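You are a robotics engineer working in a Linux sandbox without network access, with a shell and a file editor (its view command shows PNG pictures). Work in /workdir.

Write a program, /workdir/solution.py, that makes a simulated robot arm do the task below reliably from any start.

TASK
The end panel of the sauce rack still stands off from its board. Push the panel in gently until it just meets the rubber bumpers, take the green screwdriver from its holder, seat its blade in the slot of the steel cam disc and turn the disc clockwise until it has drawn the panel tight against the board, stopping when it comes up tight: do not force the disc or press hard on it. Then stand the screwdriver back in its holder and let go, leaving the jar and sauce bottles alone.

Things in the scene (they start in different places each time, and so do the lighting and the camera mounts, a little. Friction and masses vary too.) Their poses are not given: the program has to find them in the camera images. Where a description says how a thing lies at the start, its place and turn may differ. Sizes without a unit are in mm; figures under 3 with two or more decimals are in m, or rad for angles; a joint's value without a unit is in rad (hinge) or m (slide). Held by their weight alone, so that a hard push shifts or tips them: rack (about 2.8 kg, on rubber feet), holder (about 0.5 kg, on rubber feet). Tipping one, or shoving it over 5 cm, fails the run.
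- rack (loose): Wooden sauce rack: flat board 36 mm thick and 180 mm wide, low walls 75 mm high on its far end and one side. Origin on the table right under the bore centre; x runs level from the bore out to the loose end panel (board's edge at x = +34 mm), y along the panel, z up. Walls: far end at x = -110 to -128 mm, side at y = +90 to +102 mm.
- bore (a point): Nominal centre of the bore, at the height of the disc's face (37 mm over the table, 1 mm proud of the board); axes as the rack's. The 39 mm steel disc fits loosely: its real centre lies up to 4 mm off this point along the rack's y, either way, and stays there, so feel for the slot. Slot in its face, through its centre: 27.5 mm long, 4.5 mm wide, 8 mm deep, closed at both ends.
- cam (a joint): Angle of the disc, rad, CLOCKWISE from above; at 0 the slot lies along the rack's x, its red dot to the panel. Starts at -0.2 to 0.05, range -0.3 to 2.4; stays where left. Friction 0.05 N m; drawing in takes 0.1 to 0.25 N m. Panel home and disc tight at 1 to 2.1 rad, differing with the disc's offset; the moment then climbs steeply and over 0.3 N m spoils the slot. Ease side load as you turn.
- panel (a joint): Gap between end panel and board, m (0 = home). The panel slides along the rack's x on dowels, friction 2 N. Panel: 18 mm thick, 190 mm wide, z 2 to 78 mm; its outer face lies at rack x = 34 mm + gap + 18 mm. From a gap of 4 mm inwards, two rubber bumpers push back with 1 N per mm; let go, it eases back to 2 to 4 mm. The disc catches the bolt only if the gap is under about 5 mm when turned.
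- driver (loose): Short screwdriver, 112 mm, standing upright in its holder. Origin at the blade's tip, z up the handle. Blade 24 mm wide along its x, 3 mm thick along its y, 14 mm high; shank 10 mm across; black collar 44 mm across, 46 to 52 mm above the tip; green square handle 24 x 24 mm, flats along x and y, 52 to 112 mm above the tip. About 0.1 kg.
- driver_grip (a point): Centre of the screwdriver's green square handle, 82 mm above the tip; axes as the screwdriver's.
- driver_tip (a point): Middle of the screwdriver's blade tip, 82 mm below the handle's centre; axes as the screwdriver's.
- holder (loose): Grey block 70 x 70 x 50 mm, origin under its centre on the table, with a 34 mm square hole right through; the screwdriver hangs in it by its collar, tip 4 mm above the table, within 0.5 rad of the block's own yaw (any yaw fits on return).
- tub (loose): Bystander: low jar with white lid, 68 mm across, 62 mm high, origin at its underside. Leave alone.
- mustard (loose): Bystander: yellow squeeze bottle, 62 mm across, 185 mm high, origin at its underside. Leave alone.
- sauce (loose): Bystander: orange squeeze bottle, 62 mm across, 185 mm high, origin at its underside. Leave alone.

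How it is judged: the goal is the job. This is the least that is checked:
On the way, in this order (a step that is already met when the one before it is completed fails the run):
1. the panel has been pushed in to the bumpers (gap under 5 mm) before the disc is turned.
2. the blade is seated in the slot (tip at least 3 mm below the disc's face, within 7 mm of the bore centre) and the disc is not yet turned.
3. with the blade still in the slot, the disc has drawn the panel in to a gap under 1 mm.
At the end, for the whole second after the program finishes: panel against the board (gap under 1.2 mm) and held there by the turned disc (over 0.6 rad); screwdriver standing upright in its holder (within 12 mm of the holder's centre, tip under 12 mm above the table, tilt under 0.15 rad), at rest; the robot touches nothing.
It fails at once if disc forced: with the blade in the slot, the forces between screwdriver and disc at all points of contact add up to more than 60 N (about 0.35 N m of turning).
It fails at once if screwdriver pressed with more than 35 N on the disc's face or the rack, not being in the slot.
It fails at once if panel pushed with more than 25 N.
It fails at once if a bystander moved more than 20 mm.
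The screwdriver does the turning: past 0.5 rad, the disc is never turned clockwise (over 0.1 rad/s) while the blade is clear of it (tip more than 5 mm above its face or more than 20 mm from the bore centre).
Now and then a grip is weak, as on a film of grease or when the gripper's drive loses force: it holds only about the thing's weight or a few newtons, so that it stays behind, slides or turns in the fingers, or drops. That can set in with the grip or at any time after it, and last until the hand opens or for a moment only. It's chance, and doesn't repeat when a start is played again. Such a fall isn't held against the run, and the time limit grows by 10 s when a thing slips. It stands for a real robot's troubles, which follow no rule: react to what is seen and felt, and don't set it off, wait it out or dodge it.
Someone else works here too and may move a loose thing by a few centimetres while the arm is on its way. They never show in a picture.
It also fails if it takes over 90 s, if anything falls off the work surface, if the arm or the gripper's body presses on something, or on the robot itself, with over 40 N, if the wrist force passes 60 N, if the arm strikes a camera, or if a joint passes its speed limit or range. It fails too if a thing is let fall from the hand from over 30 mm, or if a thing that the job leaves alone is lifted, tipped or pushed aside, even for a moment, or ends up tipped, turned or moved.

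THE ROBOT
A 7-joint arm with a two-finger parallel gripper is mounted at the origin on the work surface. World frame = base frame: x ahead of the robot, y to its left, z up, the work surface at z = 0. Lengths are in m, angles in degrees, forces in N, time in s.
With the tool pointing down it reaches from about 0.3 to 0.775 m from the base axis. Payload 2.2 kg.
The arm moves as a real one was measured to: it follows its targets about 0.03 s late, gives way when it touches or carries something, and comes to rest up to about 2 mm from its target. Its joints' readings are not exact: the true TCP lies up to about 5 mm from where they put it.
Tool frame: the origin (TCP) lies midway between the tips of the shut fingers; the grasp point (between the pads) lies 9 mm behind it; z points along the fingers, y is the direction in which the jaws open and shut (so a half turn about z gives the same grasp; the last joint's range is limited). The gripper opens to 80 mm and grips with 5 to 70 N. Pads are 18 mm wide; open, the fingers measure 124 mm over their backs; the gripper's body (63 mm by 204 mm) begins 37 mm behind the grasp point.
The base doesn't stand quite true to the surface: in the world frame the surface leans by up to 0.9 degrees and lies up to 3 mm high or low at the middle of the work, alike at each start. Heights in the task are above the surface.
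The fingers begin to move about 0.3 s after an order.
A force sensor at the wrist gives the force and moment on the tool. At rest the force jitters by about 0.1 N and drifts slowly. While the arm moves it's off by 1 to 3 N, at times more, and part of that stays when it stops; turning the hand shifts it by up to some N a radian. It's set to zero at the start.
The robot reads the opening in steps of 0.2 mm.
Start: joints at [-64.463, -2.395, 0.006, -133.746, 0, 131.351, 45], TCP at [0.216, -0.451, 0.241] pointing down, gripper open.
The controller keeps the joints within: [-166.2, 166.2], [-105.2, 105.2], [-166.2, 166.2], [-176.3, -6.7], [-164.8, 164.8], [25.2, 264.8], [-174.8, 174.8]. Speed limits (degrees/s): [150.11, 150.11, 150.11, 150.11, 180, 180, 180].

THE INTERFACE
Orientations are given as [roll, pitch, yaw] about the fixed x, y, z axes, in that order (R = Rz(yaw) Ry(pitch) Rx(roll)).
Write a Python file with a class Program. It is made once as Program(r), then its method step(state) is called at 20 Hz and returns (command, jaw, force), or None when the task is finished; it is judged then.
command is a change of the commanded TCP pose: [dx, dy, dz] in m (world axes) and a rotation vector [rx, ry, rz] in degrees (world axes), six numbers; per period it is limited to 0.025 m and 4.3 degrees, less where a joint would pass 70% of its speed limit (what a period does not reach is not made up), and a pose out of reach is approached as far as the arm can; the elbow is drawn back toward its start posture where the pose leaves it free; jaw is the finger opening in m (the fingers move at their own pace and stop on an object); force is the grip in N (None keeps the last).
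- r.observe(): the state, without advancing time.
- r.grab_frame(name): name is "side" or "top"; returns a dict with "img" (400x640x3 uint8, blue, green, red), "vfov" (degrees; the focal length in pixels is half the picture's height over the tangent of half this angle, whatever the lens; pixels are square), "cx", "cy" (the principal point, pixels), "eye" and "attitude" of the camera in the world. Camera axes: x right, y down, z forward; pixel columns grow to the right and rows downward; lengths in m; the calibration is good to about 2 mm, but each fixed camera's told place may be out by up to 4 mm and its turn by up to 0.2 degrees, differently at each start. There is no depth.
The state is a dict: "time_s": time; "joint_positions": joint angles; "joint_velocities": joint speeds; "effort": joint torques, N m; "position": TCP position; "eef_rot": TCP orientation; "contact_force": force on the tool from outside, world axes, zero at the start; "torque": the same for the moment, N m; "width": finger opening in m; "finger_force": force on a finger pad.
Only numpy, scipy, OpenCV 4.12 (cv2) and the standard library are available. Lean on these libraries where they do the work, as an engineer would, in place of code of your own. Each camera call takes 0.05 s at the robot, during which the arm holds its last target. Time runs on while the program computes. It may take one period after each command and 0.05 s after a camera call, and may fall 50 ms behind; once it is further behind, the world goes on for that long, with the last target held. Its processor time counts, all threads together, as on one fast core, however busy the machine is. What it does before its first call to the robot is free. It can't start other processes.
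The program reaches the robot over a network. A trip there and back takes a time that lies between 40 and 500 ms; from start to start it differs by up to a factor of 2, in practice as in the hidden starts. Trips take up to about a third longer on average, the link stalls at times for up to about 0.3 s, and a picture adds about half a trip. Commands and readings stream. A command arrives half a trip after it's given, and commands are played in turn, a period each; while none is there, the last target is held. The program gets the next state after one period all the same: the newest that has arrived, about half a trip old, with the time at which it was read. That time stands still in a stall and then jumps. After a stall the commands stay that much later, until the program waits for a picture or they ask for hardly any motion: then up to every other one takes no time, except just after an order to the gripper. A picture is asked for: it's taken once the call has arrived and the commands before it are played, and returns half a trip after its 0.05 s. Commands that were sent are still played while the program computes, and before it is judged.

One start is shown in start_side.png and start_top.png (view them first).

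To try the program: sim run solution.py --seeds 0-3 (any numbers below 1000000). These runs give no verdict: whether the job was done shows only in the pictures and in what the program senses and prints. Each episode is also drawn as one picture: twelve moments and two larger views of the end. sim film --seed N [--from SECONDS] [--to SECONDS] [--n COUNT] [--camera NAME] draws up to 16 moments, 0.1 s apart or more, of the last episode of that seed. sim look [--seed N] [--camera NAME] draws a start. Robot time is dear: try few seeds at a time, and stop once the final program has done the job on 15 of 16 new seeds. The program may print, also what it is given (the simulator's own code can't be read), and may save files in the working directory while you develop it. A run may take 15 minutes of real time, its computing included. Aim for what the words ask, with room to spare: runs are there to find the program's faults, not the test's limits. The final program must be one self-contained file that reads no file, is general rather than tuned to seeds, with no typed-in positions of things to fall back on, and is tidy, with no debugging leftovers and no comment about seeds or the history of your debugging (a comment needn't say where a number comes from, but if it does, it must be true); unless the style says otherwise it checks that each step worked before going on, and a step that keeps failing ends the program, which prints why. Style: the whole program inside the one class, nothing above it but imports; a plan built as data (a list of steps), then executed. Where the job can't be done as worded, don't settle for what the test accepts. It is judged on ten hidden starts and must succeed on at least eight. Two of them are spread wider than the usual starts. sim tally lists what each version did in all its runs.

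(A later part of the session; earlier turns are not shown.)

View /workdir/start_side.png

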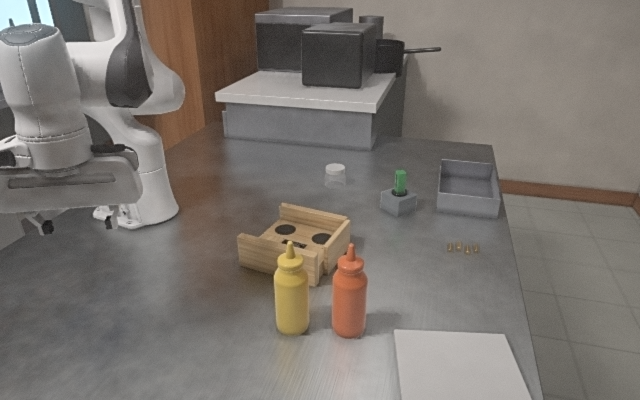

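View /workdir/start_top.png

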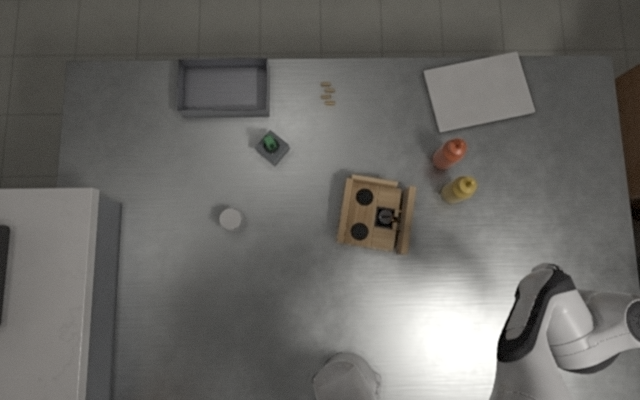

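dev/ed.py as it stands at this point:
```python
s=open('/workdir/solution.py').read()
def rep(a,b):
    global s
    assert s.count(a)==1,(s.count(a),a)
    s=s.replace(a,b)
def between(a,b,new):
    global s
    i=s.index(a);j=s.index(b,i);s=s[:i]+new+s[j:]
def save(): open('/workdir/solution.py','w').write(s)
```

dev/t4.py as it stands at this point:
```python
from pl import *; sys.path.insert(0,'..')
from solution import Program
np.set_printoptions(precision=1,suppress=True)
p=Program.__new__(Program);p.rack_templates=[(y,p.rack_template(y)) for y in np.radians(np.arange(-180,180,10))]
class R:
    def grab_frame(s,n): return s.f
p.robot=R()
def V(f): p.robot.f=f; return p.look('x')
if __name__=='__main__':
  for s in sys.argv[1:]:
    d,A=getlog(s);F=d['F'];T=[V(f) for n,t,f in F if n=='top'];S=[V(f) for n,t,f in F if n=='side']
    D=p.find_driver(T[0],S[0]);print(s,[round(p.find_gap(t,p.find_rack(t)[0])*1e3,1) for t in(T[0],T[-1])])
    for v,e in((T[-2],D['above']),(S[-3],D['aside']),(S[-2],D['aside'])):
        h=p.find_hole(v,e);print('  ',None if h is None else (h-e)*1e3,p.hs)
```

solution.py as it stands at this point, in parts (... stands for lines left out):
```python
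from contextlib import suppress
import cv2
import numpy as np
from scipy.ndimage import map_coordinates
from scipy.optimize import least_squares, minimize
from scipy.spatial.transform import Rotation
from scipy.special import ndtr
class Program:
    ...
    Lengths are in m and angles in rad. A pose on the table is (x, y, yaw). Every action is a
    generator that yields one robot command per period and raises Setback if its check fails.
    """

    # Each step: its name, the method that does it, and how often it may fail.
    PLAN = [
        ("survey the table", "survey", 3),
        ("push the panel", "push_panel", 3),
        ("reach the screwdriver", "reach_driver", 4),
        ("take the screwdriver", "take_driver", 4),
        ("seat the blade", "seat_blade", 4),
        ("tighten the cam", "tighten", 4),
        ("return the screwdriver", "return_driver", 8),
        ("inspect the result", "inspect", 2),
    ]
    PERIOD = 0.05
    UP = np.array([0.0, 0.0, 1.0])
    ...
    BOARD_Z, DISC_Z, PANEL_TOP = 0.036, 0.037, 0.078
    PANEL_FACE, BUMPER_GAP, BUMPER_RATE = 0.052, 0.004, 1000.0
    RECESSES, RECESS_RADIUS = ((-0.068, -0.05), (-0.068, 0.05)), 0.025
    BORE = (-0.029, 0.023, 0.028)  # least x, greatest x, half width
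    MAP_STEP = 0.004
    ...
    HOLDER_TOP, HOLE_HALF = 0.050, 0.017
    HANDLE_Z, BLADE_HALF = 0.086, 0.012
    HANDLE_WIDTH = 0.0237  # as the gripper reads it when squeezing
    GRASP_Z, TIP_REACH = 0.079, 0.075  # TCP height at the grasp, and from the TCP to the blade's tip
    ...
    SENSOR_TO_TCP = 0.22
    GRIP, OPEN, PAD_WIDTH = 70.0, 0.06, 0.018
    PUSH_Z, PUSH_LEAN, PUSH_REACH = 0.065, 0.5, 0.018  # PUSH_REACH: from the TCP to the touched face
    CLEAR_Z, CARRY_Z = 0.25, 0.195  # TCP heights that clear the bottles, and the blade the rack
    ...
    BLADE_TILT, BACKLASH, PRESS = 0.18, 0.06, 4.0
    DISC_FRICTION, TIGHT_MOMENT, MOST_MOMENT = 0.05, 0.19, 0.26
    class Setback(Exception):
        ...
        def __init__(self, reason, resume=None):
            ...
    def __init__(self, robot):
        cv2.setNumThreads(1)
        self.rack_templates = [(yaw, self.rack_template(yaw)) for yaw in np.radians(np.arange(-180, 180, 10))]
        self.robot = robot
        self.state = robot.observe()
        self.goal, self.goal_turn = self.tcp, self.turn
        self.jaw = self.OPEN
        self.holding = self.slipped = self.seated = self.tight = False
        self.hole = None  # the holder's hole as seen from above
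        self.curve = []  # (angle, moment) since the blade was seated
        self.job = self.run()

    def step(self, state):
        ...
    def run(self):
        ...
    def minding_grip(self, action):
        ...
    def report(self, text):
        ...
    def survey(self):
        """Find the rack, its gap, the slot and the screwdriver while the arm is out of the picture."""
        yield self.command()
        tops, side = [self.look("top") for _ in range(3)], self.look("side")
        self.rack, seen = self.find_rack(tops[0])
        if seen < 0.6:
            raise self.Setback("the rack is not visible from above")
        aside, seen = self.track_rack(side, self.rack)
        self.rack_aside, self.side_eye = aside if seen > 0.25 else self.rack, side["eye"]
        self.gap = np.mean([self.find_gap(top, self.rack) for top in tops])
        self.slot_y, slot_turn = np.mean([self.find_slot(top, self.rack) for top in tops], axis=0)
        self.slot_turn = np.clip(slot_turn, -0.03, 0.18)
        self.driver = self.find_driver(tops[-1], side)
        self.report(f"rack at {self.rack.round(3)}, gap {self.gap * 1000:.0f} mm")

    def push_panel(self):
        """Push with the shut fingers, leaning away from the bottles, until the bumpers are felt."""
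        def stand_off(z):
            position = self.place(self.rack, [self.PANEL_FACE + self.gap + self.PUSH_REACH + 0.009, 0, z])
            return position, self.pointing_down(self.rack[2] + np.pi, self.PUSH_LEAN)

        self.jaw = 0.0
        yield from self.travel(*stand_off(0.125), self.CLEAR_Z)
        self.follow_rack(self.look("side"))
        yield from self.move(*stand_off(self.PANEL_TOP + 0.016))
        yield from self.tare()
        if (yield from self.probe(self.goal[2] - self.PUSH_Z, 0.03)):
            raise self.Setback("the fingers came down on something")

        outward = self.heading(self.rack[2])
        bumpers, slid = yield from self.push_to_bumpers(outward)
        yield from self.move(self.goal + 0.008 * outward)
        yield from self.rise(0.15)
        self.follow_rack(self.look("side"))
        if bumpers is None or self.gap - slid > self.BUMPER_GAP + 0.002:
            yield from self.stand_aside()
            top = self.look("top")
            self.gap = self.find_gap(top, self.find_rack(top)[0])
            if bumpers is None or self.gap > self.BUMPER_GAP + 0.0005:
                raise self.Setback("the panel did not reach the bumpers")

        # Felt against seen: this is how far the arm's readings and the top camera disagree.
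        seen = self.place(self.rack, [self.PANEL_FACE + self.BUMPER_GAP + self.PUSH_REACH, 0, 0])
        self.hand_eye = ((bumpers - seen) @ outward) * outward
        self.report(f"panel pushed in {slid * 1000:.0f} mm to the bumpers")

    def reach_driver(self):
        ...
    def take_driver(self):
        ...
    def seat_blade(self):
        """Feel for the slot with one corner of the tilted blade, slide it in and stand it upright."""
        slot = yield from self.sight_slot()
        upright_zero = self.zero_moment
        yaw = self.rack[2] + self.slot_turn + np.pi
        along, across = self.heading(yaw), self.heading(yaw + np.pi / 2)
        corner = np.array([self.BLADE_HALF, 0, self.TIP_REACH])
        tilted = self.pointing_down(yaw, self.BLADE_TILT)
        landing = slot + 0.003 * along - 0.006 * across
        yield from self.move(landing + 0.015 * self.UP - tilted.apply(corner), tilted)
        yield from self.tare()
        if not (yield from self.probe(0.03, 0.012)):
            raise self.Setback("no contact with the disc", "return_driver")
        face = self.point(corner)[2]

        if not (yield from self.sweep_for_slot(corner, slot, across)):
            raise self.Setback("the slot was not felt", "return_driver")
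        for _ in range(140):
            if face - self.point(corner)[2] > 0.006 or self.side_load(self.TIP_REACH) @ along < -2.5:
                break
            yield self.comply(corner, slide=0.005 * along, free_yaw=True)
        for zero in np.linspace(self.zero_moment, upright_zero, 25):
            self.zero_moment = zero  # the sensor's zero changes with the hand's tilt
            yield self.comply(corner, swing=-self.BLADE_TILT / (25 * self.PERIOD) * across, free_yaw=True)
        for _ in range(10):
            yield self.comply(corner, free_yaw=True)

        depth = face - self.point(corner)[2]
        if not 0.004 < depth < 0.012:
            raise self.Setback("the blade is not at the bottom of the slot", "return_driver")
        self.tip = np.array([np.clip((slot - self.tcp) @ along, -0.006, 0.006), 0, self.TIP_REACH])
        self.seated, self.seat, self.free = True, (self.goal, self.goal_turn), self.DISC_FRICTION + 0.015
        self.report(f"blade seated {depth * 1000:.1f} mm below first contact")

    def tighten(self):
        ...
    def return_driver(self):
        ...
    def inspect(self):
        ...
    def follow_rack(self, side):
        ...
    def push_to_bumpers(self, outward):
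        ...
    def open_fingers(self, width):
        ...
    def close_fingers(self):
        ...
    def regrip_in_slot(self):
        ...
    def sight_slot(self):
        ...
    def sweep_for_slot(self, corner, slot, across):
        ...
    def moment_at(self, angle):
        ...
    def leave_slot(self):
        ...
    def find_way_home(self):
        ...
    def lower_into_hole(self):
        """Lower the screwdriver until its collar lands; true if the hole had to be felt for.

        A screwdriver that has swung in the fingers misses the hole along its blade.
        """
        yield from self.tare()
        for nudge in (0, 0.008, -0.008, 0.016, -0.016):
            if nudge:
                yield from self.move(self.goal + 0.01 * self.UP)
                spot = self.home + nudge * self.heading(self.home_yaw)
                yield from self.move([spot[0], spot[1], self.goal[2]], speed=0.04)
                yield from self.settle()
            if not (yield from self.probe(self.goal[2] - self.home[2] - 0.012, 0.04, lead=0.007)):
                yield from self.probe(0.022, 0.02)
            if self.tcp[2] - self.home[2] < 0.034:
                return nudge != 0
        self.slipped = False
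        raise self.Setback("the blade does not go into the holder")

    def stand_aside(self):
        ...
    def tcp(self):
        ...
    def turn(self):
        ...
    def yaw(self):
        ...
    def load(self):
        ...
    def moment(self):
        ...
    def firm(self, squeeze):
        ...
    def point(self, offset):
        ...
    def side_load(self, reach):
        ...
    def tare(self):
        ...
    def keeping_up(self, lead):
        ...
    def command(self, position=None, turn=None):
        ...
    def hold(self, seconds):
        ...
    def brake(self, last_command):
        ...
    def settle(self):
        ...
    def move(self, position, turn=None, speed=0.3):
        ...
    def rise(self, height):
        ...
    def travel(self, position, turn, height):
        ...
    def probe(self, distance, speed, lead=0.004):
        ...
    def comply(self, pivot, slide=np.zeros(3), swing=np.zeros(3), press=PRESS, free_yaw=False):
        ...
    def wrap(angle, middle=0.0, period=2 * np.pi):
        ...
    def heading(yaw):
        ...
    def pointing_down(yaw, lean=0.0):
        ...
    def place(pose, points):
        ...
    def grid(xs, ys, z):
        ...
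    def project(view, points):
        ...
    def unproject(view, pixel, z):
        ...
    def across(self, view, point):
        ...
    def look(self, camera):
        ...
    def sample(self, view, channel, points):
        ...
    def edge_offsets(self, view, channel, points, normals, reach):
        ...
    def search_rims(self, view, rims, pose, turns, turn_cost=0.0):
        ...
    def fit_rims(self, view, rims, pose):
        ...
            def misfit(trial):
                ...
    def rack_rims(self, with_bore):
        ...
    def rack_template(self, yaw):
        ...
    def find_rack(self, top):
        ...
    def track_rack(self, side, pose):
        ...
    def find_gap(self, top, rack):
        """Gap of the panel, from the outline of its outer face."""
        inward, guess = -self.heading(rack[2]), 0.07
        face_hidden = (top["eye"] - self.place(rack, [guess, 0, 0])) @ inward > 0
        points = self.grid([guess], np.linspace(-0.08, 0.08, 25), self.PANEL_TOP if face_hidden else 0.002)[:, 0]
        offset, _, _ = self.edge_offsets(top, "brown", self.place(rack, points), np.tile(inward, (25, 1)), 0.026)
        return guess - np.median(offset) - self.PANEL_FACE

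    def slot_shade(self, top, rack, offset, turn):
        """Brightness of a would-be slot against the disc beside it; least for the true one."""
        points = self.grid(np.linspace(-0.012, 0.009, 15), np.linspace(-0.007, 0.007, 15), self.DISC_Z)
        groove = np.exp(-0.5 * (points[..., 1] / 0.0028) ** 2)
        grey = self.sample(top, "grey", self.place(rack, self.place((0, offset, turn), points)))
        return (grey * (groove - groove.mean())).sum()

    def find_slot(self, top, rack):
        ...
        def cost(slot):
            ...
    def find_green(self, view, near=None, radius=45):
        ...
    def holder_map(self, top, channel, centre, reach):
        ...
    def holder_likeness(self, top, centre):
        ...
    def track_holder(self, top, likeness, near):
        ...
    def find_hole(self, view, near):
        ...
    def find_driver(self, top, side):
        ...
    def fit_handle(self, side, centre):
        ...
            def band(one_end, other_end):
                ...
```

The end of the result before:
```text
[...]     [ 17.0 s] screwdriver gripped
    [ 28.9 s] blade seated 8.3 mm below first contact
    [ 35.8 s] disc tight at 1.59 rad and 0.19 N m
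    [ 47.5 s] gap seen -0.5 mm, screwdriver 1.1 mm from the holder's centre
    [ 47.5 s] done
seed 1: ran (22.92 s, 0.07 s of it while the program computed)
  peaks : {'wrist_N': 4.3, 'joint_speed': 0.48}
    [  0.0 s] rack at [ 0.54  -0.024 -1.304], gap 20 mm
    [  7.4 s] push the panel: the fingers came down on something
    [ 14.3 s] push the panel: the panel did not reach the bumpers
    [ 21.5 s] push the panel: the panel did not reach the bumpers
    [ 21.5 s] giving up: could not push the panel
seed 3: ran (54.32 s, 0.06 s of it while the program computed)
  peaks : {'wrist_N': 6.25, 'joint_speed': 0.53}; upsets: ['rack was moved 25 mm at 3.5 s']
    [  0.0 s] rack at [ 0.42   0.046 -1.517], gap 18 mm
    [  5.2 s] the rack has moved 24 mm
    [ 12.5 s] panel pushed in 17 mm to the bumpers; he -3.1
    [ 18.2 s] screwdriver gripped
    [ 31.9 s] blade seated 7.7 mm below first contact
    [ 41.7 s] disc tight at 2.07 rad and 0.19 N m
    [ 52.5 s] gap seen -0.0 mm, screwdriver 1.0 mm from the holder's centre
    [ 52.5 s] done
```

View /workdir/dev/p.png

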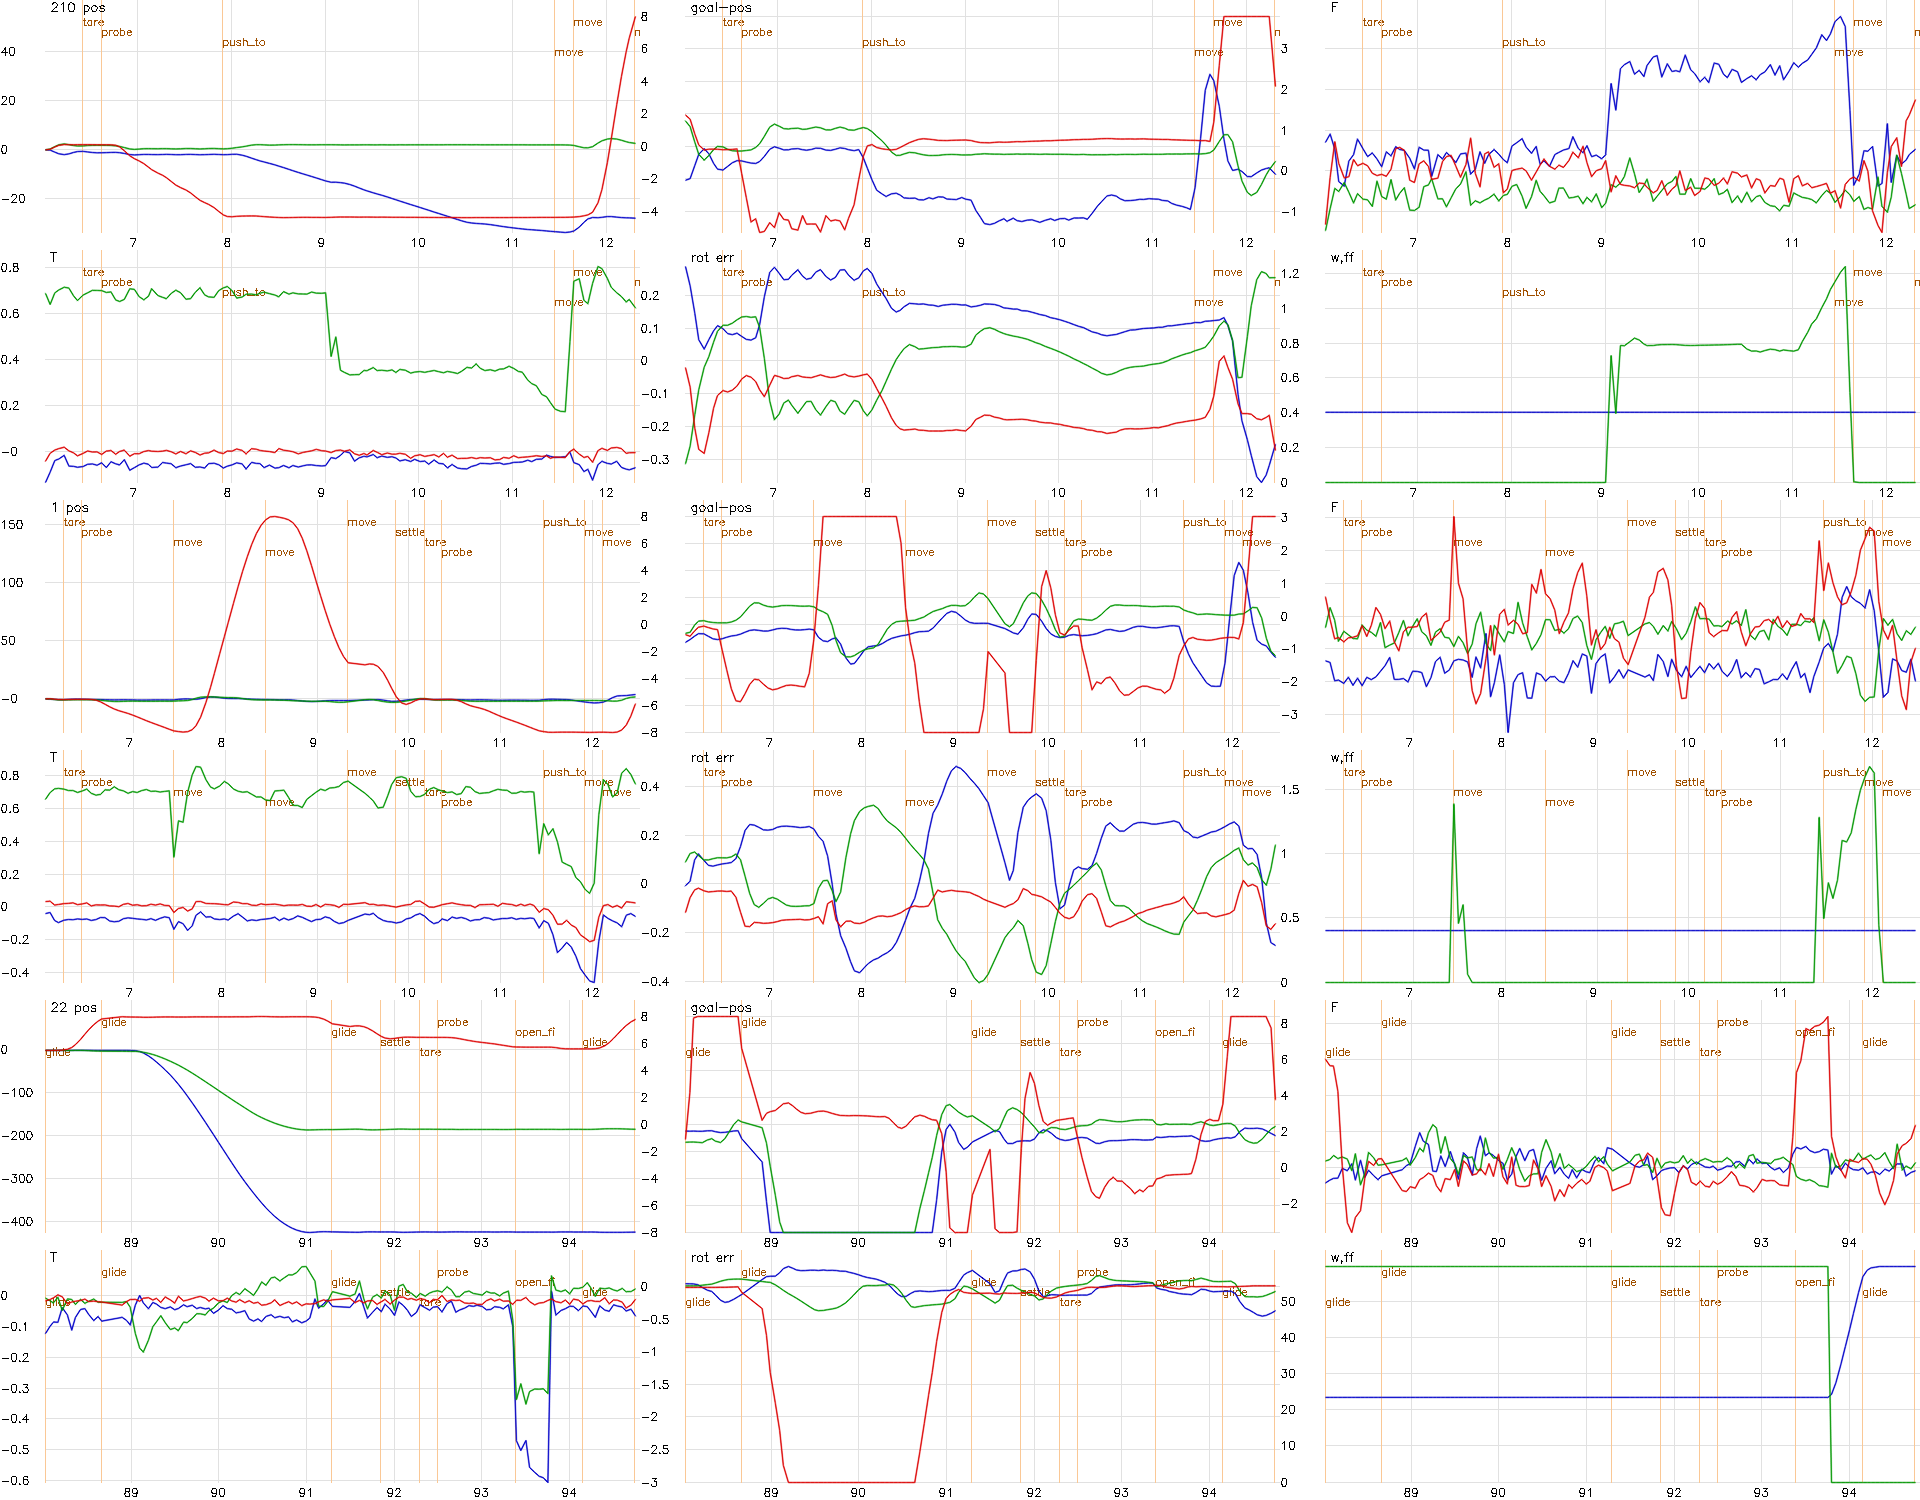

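```bash
cd /workdir; python3 - <<'E'
import sys;sys.path.insert(0,'dev')
from ed import *
rep('self.PUSH_REACH + 0.009','self.PUSH_REACH + self.leeway')
rep('''        self.hole = None  #''','''        self.leeway = 0.014  # how far short of the panel the fingers come down
        self.hole = None  #''')
rep('''        if (yield from self.probe(self.goal[2] - self.PUSH_Z, 0.03)):
            raise self.Setback("the fingers came down on something")

        outward = self.heading(self.rack[2])
''','''        outward = self.heading(self.rack[2])
        if (yield from self.probe(self.goal[2] - self.PUSH_Z, 0.03)) or self.side_load(0.0) @ outward > 0.7:
            self.leeway += 0.006
            raise self.Setback("the fingers came down on the panel")

''')
rep('self.home[2] < 0.034','self.home[2] < 0.025')
rep('("push the panel", "push_panel", 3)','("push the panel", "push_panel", 4)')
save()
E
sim run solution.py --seeds 1 | sed 's/(forces smoothed.*limit)//' | grep -v printed; sim run solution.py --seeds 210 | sed 's/(forces smoothed.*limit)//' | grep -v printed; sim tally | tail -6
```

```text
seed 1: ran (49.72 s, 0.07 s of it while the program computed)
  peaks : {'wrist_N': 6.76, 'joint_speed': 0.53}
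    [  0.0 s] rack at [ 0.54  -0.024 -1.304], gap 20 mm
    [ 11.1 s] panel pushed in 19 mm to the bumpers
    [ 16.7 s] screwdriver gripped
    [ 30.5 s] blade seated 6.9 mm below first contact
    [ 37.7 s] disc tight at 1.68 rad and 0.19 N m
    [ 48.1 s] gap seen -0.5 mm, screwdriver 2.8 mm from the holder's centre
    [ 48.1 s] done
seed 1 drawn, picture: /workdir/pics/film_82_1.png
1 run
seed 210: ran (53.3 s, 0.06 s of it while the program computed)
  peaks : {'wrist_N': 6.39, 'joint_speed': 0.71}; upsets: ['rack was moved 23 mm at 5.0 s']
    [  0.0 s] rack at [ 0.467 -0.102 -1.501], gap 22 mm
    [  5.3 s] the rack has moved 23 mm
    [ 12.8 s] panel pushed in 20 mm to the bumpers
    [ 17.9 s] screwdriver gripped
    [ 30.6 s] blade seated 8.1 mm below first contact
    [ 40.1 s] disc tight at 2.11 rad and 0.19 N m
    [ 51.6 s] gap seen -1.0 mm, screwdriver 3.7 mm from the holder's centre
    [ 51.6 s] done
seed 210 drawn, picture: /workdir/pics/film_83_210.png
1 run
version 37, solution.py: 16 runs, on seeds 200-215; peak wrist force 12 N, highest fall 0 mm, largest shift of a thing to be left alone 1 mm
version 38, dev/tmp/p1.py: 1 runs, on seeds 1; peak wrist force 4 N, highest fall 0 mm, largest shift of a thing to be left alone 0 mm
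version 39, dev/tmp/p17.py: 1 runs, on seeds 17; peak wrist force 8 N, highest fall 0 mm, largest shift of a thing to be left alone 0 mm
version 40, dev/tmp/p3.py: 1 runs, on seeds 3; peak wrist force 6 N, highest fall 0 mm, largest shift of a thing to be left alone 0 mm
version 41, dev/tmp/p210.py: 1 runs, on seeds 210; peak wrist force 6 N, highest fall 0 mm, largest shift of a thing to be left alone 0 mm
version 42, solution.py as it stands: 2 runs, on seeds 1,210; peak wrist force 7 N, highest fall 0 mm, largest shift of a thing to be left alone 2 mm
```

```bash
cd /workdir/dev; python3 - <<'E'
from t4 import *
d,A=getlog(210);T=[f for n,t,f in d['F'] if n=='top'];S=[f for n,t,f in d['F'] if n=='side'];f=T[0];r0,_=p.find_rack(V(f));r1,_=p.find_rack(V(T[-1]));print(r0*1e3,r1*1e3)
im=f['img'].astype(float);w=(im[...,2]-im[...,0])/(im.sum(2)+30)
m=cv2.morphologyEx((w>.085).astype('u1'),cv2.MORPH_OPEN,np.ones((7,7)));n,l,st,c=cv2.connectedComponentsWithStats(m)
for i in range(1,n):
  if 350<st[i,4]<1200: b=back(f,c[i],.075);print(b*1e3,[p.place((0,0,-r[2]),b-[*r[:2],0])[:2]*1e3 for r in(r0,r1)])
for k in range(0,len(A['time_s']),4):
  if 3.6<A['time_s'][k]<8: print(A['time_s'][k],p.place((0,0,-r0[2]),A['position'][k]-[*r0[:2],0])*1e3,A['contact_force'][k])
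cv2.imwrite('f.png',np.hstack([cv2.resize(f['img'][150:290,330:500],None,fx=5,fy=5,interpolation=cv2.INTER_CUBIC),cv2.resize(S[1]['img'][170:345,200:400],None,fx=4,fy=4,interpolation=cv2.INTER_CUBIC)]))
E
sim film --seed 210 --from 4 --to 7.5 --n 16 --camera side
```

View /workdir/dev/f.png

```text
[  466.8  -102.3 -1500.8] [  447.9  -114.7 -1504.8]
[ 633.4 -326.9   75. ] [array([235.7, 150.5]), array([224. , 171.1])]
[ 429.3 -263.1   75. ] [array([157.8, -48.7]), array([146.9, -28.4])]
3.6833 [135.6 -41.  248.6] [ 0.5 -0.3  0.3]
3.8833 [122.5 -25.2 249.1] [-1.3 -0.5 -0.6]
4.075 [112.3 -13.3 249.4] [-0.8  0.6  0.5]
4.275 [105.2  -4.7 249.6] [-0.5 -0.1  0.4]
4.4833 [101.5  -0.2 249.6] [-0.4 -0.7  0.2]
4.6833 [101.2  -0.4 248.2] [-1.  -0.1  1.2]
4.875 [100.2  -1.7 218.1] [-0.7  0.6  1.7]
5.075 [100.6  -2.3 167. ] [-0.9 -0.5 -0.7]
5.2833 [100.6  -1.9 128.8] [ 0.3 -0.2 -1.4]
5.6583 [102.4  -1.5 124. ] [ 0.4 -0.4  1.2]
5.85 [108.3 -15.1 104.4] [-0.5  0.   0.3]
6.0583 [113.4 -21.8  92.3] [-0.9 -1.  -0.2]
6.2583 [111.9 -20.   94.1] [-0.5 -0.3 -0.1]
6.4583 [112.7 -20.4  94.2] [-0.7 -0.4  0.1]
6.6583 [112.4 -20.3  94.1] [-0.6 -0.5 -0.1]
6.85 [112.1 -21.2  91.7] [-0.4 -0.5  0.5]
7.0583 [111.7 -21.7  86.5] [-0.3 -0.5  0.3]
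7.2583 [111.7 -21.6  81.7] [-0.7 -0.3  0.2]
7.45 [111.6 -21.7  76.7] [-0.3 -0.4 -0.1]
7.6583 [111.5 -21.8  71.5] [-0.7 -0.5 -0.4]
7.8583 [111.7 -21.7  67. ] [-0.7 -0.5  0.2]
picture: /workdir/dev/pics/part_1_210.png
```

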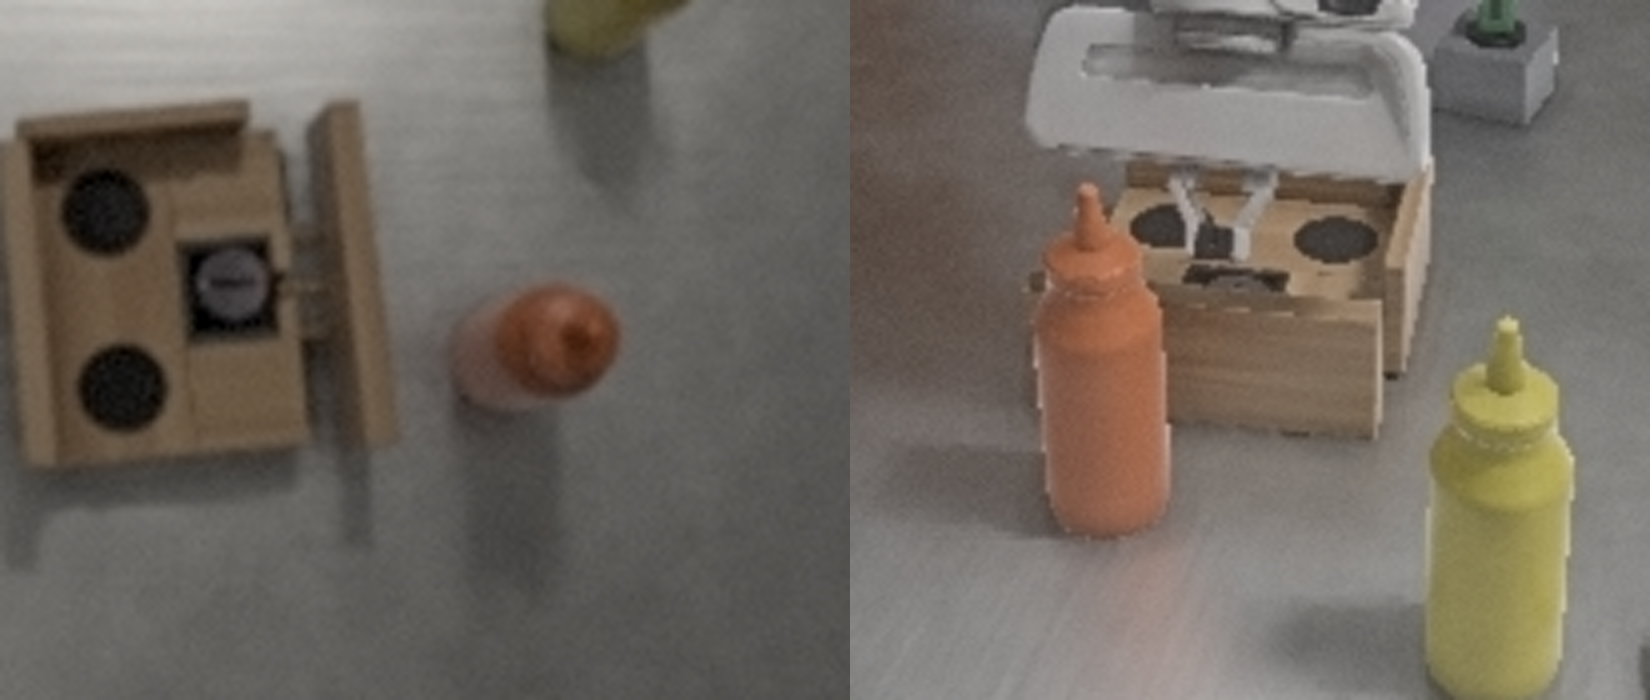

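```bash
cd /workdir; python3 - <<'E'
import sys;sys.path.insert(0,'dev')
from ed import *
between('        def stand_off(z):','        yield from self.tare()','''        def by_panel(out, along, z):
            position = self.place(self.rack, [self.PANEL_FACE + self.gap + out, along, z])
            return position, self.pointing_down(self.rack[2] + np.pi, self.PUSH_LEAN)

        self.jaw = 0.0
        yield from self.travel(*by_panel(0.01, 0.0, 0.125), self.CLEAR_Z)
        self.follow_rack(self.look("side"))
        along = self.roomiest_spot(self.overview, self.rack)
        yield from self.move(*by_panel(self.PUSH_REACH + self.leeway, along, self.PANEL_TOP + 0.018), speed=0.08)
''')
rep('''        self.driver = self.find_driver(tops[-1], side)
''','''        self.overview, self.driver = tops[-1], self.find_driver(tops[-1], side)
''')
rep('''    def slot_shade(self''','''    def roomiest_spot(self, top, rack):
        """The place along the panel (rack's y) with the least of a bottle's colour close in front of it."""
        points = self.grid(np.linspace(0.11, 0.16, 11), np.linspace(-0.13, 0.13, 27), 0.06)
        bottle = np.clip(self.sample(top, "warm", self.place(rack, points)) - np.median(top["warm"]) - 0.02, 0, 0.06)

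        def crowding(y):
            return (bottle * np.exp(-((points[..., 1] - y) / 0.035) ** 2)).sum() + 2 * abs(y)

        return min(np.linspace(-0.06, 0.06, 7), key=crowding)

    def slot_shade(self''')
save()
E
cd dev; python3 - <<'E'
from t4 import *
import glob
for s in sorted(int(x[5:-4]) for x in glob.glob('logs/*.pkl')):
    d,A=getlog(s);print(s,round(p.roomiest_spot(V(d['F'][0][2]),d['rack'])*1e3),end='; ')
E
cd ..; sim run solution.py --seeds 210 | sed 's/(forces smoothed.*limit)//' | grep -v printed; sim tally | tail -1
```

```text
0 0; 1 0; 2 0; 3 0; 4 0; 5 40; 6 0; 7 0; 8 0; 9 0; 10 0; 11 0; 12 0; 13 -20; 14 0; 15 0; 16 -40; 17 -60; 20 0; 21 0; 22 0; 23 0; 25 0; 26 0; 106 0; 210 60; seed 210: ran (53.08 s, 0.06 s of it while the program computed)
  peaks : {'wrist_N': 8.44, 'joint_speed': 0.7}; upsets: ['rack was moved 23 mm at 4.9 s']
    [  0.0 s] rack at [ 0.467 -0.102 -1.501], gap 22 mm
    [  5.3 s] the rack has moved 23 mm
    [ 13.3 s] panel pushed in 20 mm to the bumpers
    [ 18.3 s] screwdriver gripped
    [ 30.6 s] blade seated 8.2 mm below first contact
    [ 40.2 s] disc tight at 2.11 rad and 0.20 N m
    [ 51.4 s] gap seen -0.5 mm, screwdriver 3.2 mm from the holder's centre
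    [ 51.4 s] done
seed 210 drawn, picture: /workdir/pics/film_84_210.png
1 run
version 43, solution.py as it stands: 1 runs, on seeds 210; peak wrist force 8 N, highest fall 0 mm, largest shift of a thing to be left alone 0 mm
```

```bash
cd /workdir; for r in 300-307 308-315; do sim run solution.py --seeds $r | sed 's/(forces smoothed.*limit)//' | grep -v -e printed -e drawn -e 'rack at' -e 'screwdriver gripped'; done; sim tally | tail -1
```

```text
seed 300: ran (54.83 s, 0.07 s of it while the program computed)
  peaks : {'wrist_N': 6.75, 'joint_speed': 0.67}; upsets: ['rack was moved 15 mm at 4.4 s']
    [  4.8 s] the rack has moved 15 mm
    [ 11.6 s] panel pushed in 14 mm to the bumpers
    [ 29.6 s] blade seated 7.7 mm below first contact
    [ 39.5 s] disc tight at 2.06 rad and 0.19 N m
    [ 53.0 s] gap seen -0.5 mm, screwdriver 0.7 mm from the holder's centre
    [ 53.0 s] done
seed 301: ran (55.11 s, 0.07 s of it while the program computed)
  peaks : {'wrist_N': 7.99, 'joint_speed': 0.5}; upsets: ['rack was moved 23 mm at 4.7 s']
    [  5.4 s] the rack has moved 22 mm
    [ 13.2 s] panel pushed in 12 mm to the bumpers
    [ 32.2 s] blade seated 8.0 mm below first contact
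    [ 41.8 s] disc tight at 2.01 rad and 0.19 N m
    [ 53.2 s] gap seen -1.0 mm, screwdriver 1.5 mm from the holder's centre
    [ 53.2 s] done
seed 302: ran (65.28 s, 0.07 s of it while the program computed)
  peaks : {'wrist_N': 7.74, 'joint_speed': 0.49}; upsets: ['rack was moved 35 mm at 4.0 s']
    [  5.0 s] the rack has moved 34 mm
    [ 12.6 s] panel pushed in 17 mm to the bumpers
    [ 17.5 s] gripping again: 23.8 mm, 19 N
    [ 20.1 s] seat the blade: the grip has gone weak
    [ 25.3 s] return the screwdriver: the screwdriver was set down for a fresh grip
    [ 27.7 s] seat the blade: the grip has gone weak
    [ 33.0 s] return the screwdriver: the screwdriver was set down for a fresh grip
    [ 47.7 s] blade seated 7.5 mm below first contact
    [ 53.4 s] disc tight at 1.34 rad and 0.22 N m
    [ 63.6 s] gap seen -1.5 mm, screwdriver 3.9 mm from the holder's centre
    [ 63.6 s] done
seed 303: ran (54.69 s, 0.07 s of it while the program computed)
  peaks : {'wrist_N': 7.32, 'joint_speed': 0.55}
    [ 12.0 s] panel pushed in 16 mm to the bumpers
    [ 17.5 s] gripping again: 23.8 mm, 39 N
    [ 31.3 s] blade seated 8.4 mm below first contact
    [ 40.6 s] disc tight at 1.93 rad and 0.19 N m
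    [ 52.9 s] gap seen -0.5 mm, screwdriver 4.6 mm from the holder's centre
    [ 52.9 s] done
seed 304: ran (54.28 s, 0.05 s of it while the program computed)
  peaks : {'wrist_N': 7.5, 'joint_speed': 0.53}
    [ 12.7 s] panel pushed in 16 mm to the bumpers
    [ 33.2 s] blade seated 7.3 mm below first contact
    [ 41.1 s] disc tight at 1.69 rad and 0.19 N m
    [ 52.6 s] gap seen -0.0 mm, screwdriver 1.1 mm from the holder's centre
    [ 52.6 s] done
seed 305: ran (52.02 s, 0.07 s of it while the program computed)
  peaks : {'wrist_N': 7.81, 'joint_speed': 0.49}; upsets: ['rack was moved 32 mm at 3.4 s']
    [  5.0 s] the rack has moved 31 mm
    [ 12.3 s] panel pushed in 20 mm to the bumpers
    [ 31.3 s] blade seated 8.0 mm below first contact
    [ 39.4 s] disc tight at 1.80 rad and 0.19 N m
    [ 50.3 s] gap seen -1.0 mm, screwdriver 2.6 mm from the holder's centre
    [ 50.3 s] done
seed 306: ran (51.39 s, 0.07 s of it while the program computed)
  peaks : {'wrist_N': 6.74, 'joint_speed': 0.55}; upsets: ['rack was moved 31 mm at 3.4 s']
    [  5.2 s] the rack has moved 32 mm
    [ 12.7 s] panel pushed in 11 mm to the bumpers
    [ 32.0 s] blade seated 7.8 mm below first contact
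    [ 38.2 s] disc tight at 1.50 rad and 0.19 N m
    [ 49.6 s] gap seen -1.0 mm, screwdriver 3.6 mm from the holder's centre
    [ 49.6 s] done
seed 307: ran (50.54 s, 0.07 s of it while the program computed)
  peaks : {'wrist_N': 5.7, 'joint_speed': 0.55}
    [ 11.8 s] panel pushed in 14 mm to the bumpers
    [ 29.0 s] blade seated 8.0 mm below first contact
    [ 37.4 s] disc tight at 1.82 rad and 0.19 N m
    [ 48.8 s] gap seen -0.5 mm, screwdriver 1.3 mm from the holder's centre
    [ 48.8 s] done
8 run
seed 308: ran (53.9 s, 0.07 s of it while the program computed)
  peaks : {'wrist_N': 6.49, 'joint_speed': 0.56}; upsets: ['rack was moved 21 mm at 3.5 s']
    [  5.1 s] the rack has moved 21 mm
    [ 12.5 s] panel pushed in 15 mm to the bumpers
    [ 30.7 s] blade seated 7.9 mm below first contact
    [ 40.4 s] disc tight at 2.04 rad and 0.19 N m
    [ 52.1 s] gap seen -1.0 mm, screwdriver 6.0 mm from the holder's centre
    [ 52.1 s] done
seed 309: ran (49.83 s, 0.07 s of it while the program computed)
  peaks : {'wrist_N': 8.98, 'joint_speed': 0.62}
    [ 12.2 s] panel pushed in 20 mm to the bumpers
    [ 31.0 s] blade seated 6.9 mm below first contact
    [ 36.6 s] disc tight at 1.40 rad and 0.20 N m
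    [ 47.9 s] gap seen -0.5 mm, screwdriver 6.2 mm from the holder's centre
    [ 47.9 s] done
seed 310: ran (48.08 s, 0.07 s of it while the program computed)
  peaks : {'wrist_N': 6.98, 'joint_speed': 0.61}
    [ 13.4 s] panel pushed in 11 mm to the bumpers
    [ 29.0 s] blade seated 8.2 mm below first contact
    [ 36.2 s] disc tight at 1.63 rad and 0.19 N m
    [ 46.4 s] gap seen -1.0 mm, screwdriver 1.8 mm from the holder's centre
    [ 46.4 s] done
seed 311: ran (63.38 s, 0.07 s of it while the program computed)
  peaks : {'wrist_N': 10.08, 'joint_speed': 0.55}
    [ 12.0 s] panel pushed in 12 mm to the bumpers
    [ 18.1 s] gripping again: 23.8 mm, 29 N
    [ 20.2 s] take the screwdriver: the grip has gone weak
    [ 25.2 s] return the screwdriver: the screwdriver was set down for a fresh grip
    [ 40.6 s] blade seated 7.4 mm below first contact
    [ 49.9 s] disc tight at 1.97 rad and 0.19 N m
    [ 61.5 s] gap seen -0.5 mm, screwdriver 5.2 mm from the holder's centre
    [ 61.5 s] done
seed 312: ran (53.21 s, 0.06 s of it while the program computed)
  peaks : {'wrist_N': 7.62, 'joint_speed': 0.63}; upsets: ['rack was moved 31 mm at 4.7 s']
    [  4.8 s] the rack has moved 32 mm
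    [ 13.1 s] panel pushed in 17 mm to the bumpers
    [ 31.3 s] blade seated 8.3 mm below first contact
    [ 39.2 s] disc tight at 1.72 rad and 0.19 N m
    [ 51.5 s] gap seen -0.5 mm, screwdriver 0.8 mm from the holder's centre
    [ 51.5 s] done
seed 313: ran (52.33 s, 0.06 s of it while the program computed)
  peaks : {'wrist_N': 7.5, 'joint_speed': 0.53}; upsets: ['rack was moved 16 mm at 3.2 s']
    [  4.9 s] the rack has moved 16 mm
    [ 12.2 s] panel pushed in 20 mm to the bumpers
    [ 29.5 s] blade seated 8.3 mm below first contact
    [ 39.0 s] disc tight at 1.99 rad and 0.19 N m
    [ 50.5 s] gap seen -0.0 mm, screwdriver 4.1 mm from the holder's centre
    [ 50.5 s] done
seed 314: ran (49.98 s, 0.07 s of it while the program computed)
  peaks : {'wrist_N': 6.61, 'joint_speed': 0.54}; upsets: ['rack was moved 18 mm at 4.7 s']
    [  5.1 s] the rack has moved 18 mm
    [ 12.0 s] panel pushed in 10 mm to the bumpers
    [ 30.5 s] blade seated 7.8 mm below first contact
    [ 37.8 s] disc tight at 1.63 rad and 0.19 N m
    [ 48.2 s] gap seen -0.5 mm, screwdriver 0.2 mm from the holder's centre
    [ 48.2 s] done
seed 315: ran (54.53 s, 0.06 s of it while the program computed)
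  peaks : {'wrist_N': 5.69, 'joint_speed': 0.36}
    [ 12.4 s] panel pushed in 17 mm to the bumpers
    [ 31.0 s] blade seated 8.5 mm below first contact
    [ 40.3 s] disc tight at 2.02 rad and 0.20 N m
    [ 52.7 s] gap seen -0.0 mm, screwdriver 1.4 mm from the holder's centre
    [ 52.7 s] done
8 run
version 43, solution.py as it stands: 17 runs, on seeds 210,300-315; peak wrist force 10 N, highest fall 0 mm, largest shift of a thing to be left alone 0 mm
```

```bash
cd /workdir; python3 - <<'E'
import cv2,glob,numpy as np
I=[]
for s in range(300,316):
    im=cv2.imread(glob.glob(f'/workdir/pics/film_*_{s}.png')[0]);im=np.hstack([im[770:990,140:440],im[800:1020,850:1040]]);cv2.putText(im,str(s),(5,20),0,.6,(0,0,255),2);I.append(im)
cv2.imwrite('/workdir/dev/f.png',np.vstack([np.hstack(I[i:i+4]) for i in range(0,16,4)]))
E
awk 'length>120{print "long "FNR}' solution.py; grep -n -i -E 'seed|debug|dbg|open\(|pickle' solution.py; grep -n -E '^[a-z]' solution.py
```

View /workdir/dev/f.png

```text
1:from contextlib import suppress
3:import cv2
4:import numpy as np
5:from scipy.ndimage import map_coordinates
6:from scipy.optimize import least_squares, minimize
7:from scipy.spatial.transform import Rotation
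8:from scipy.special import ndtr
11:class Program:
```

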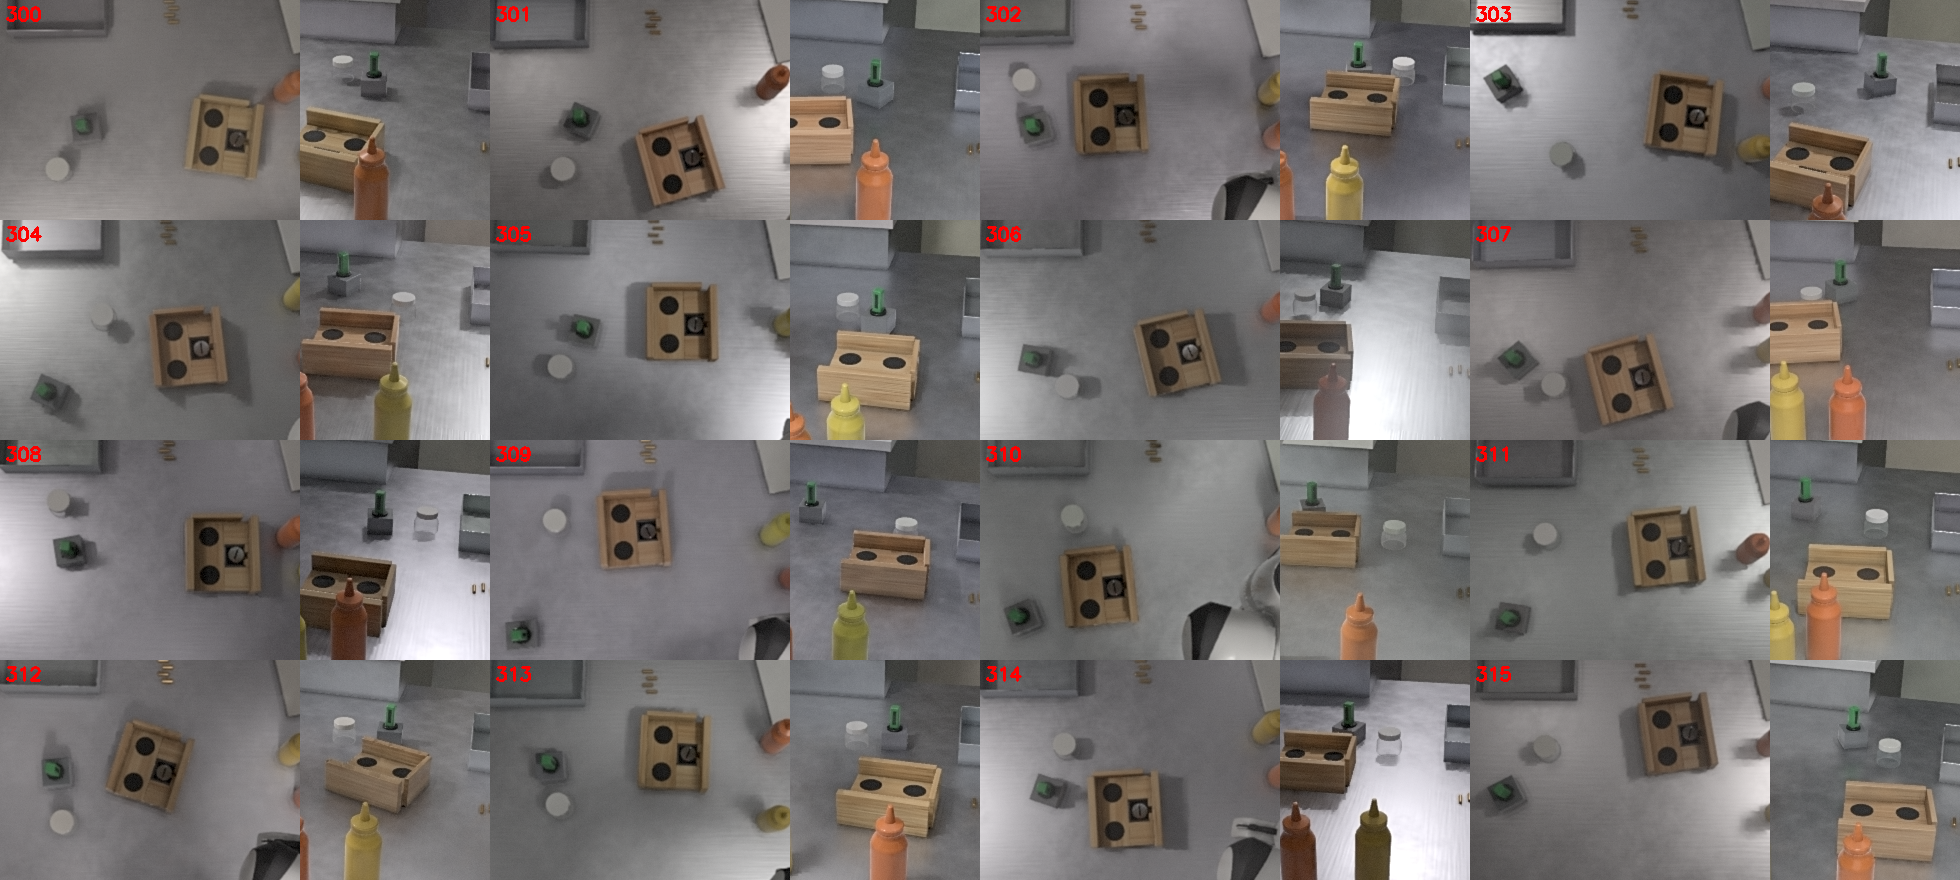

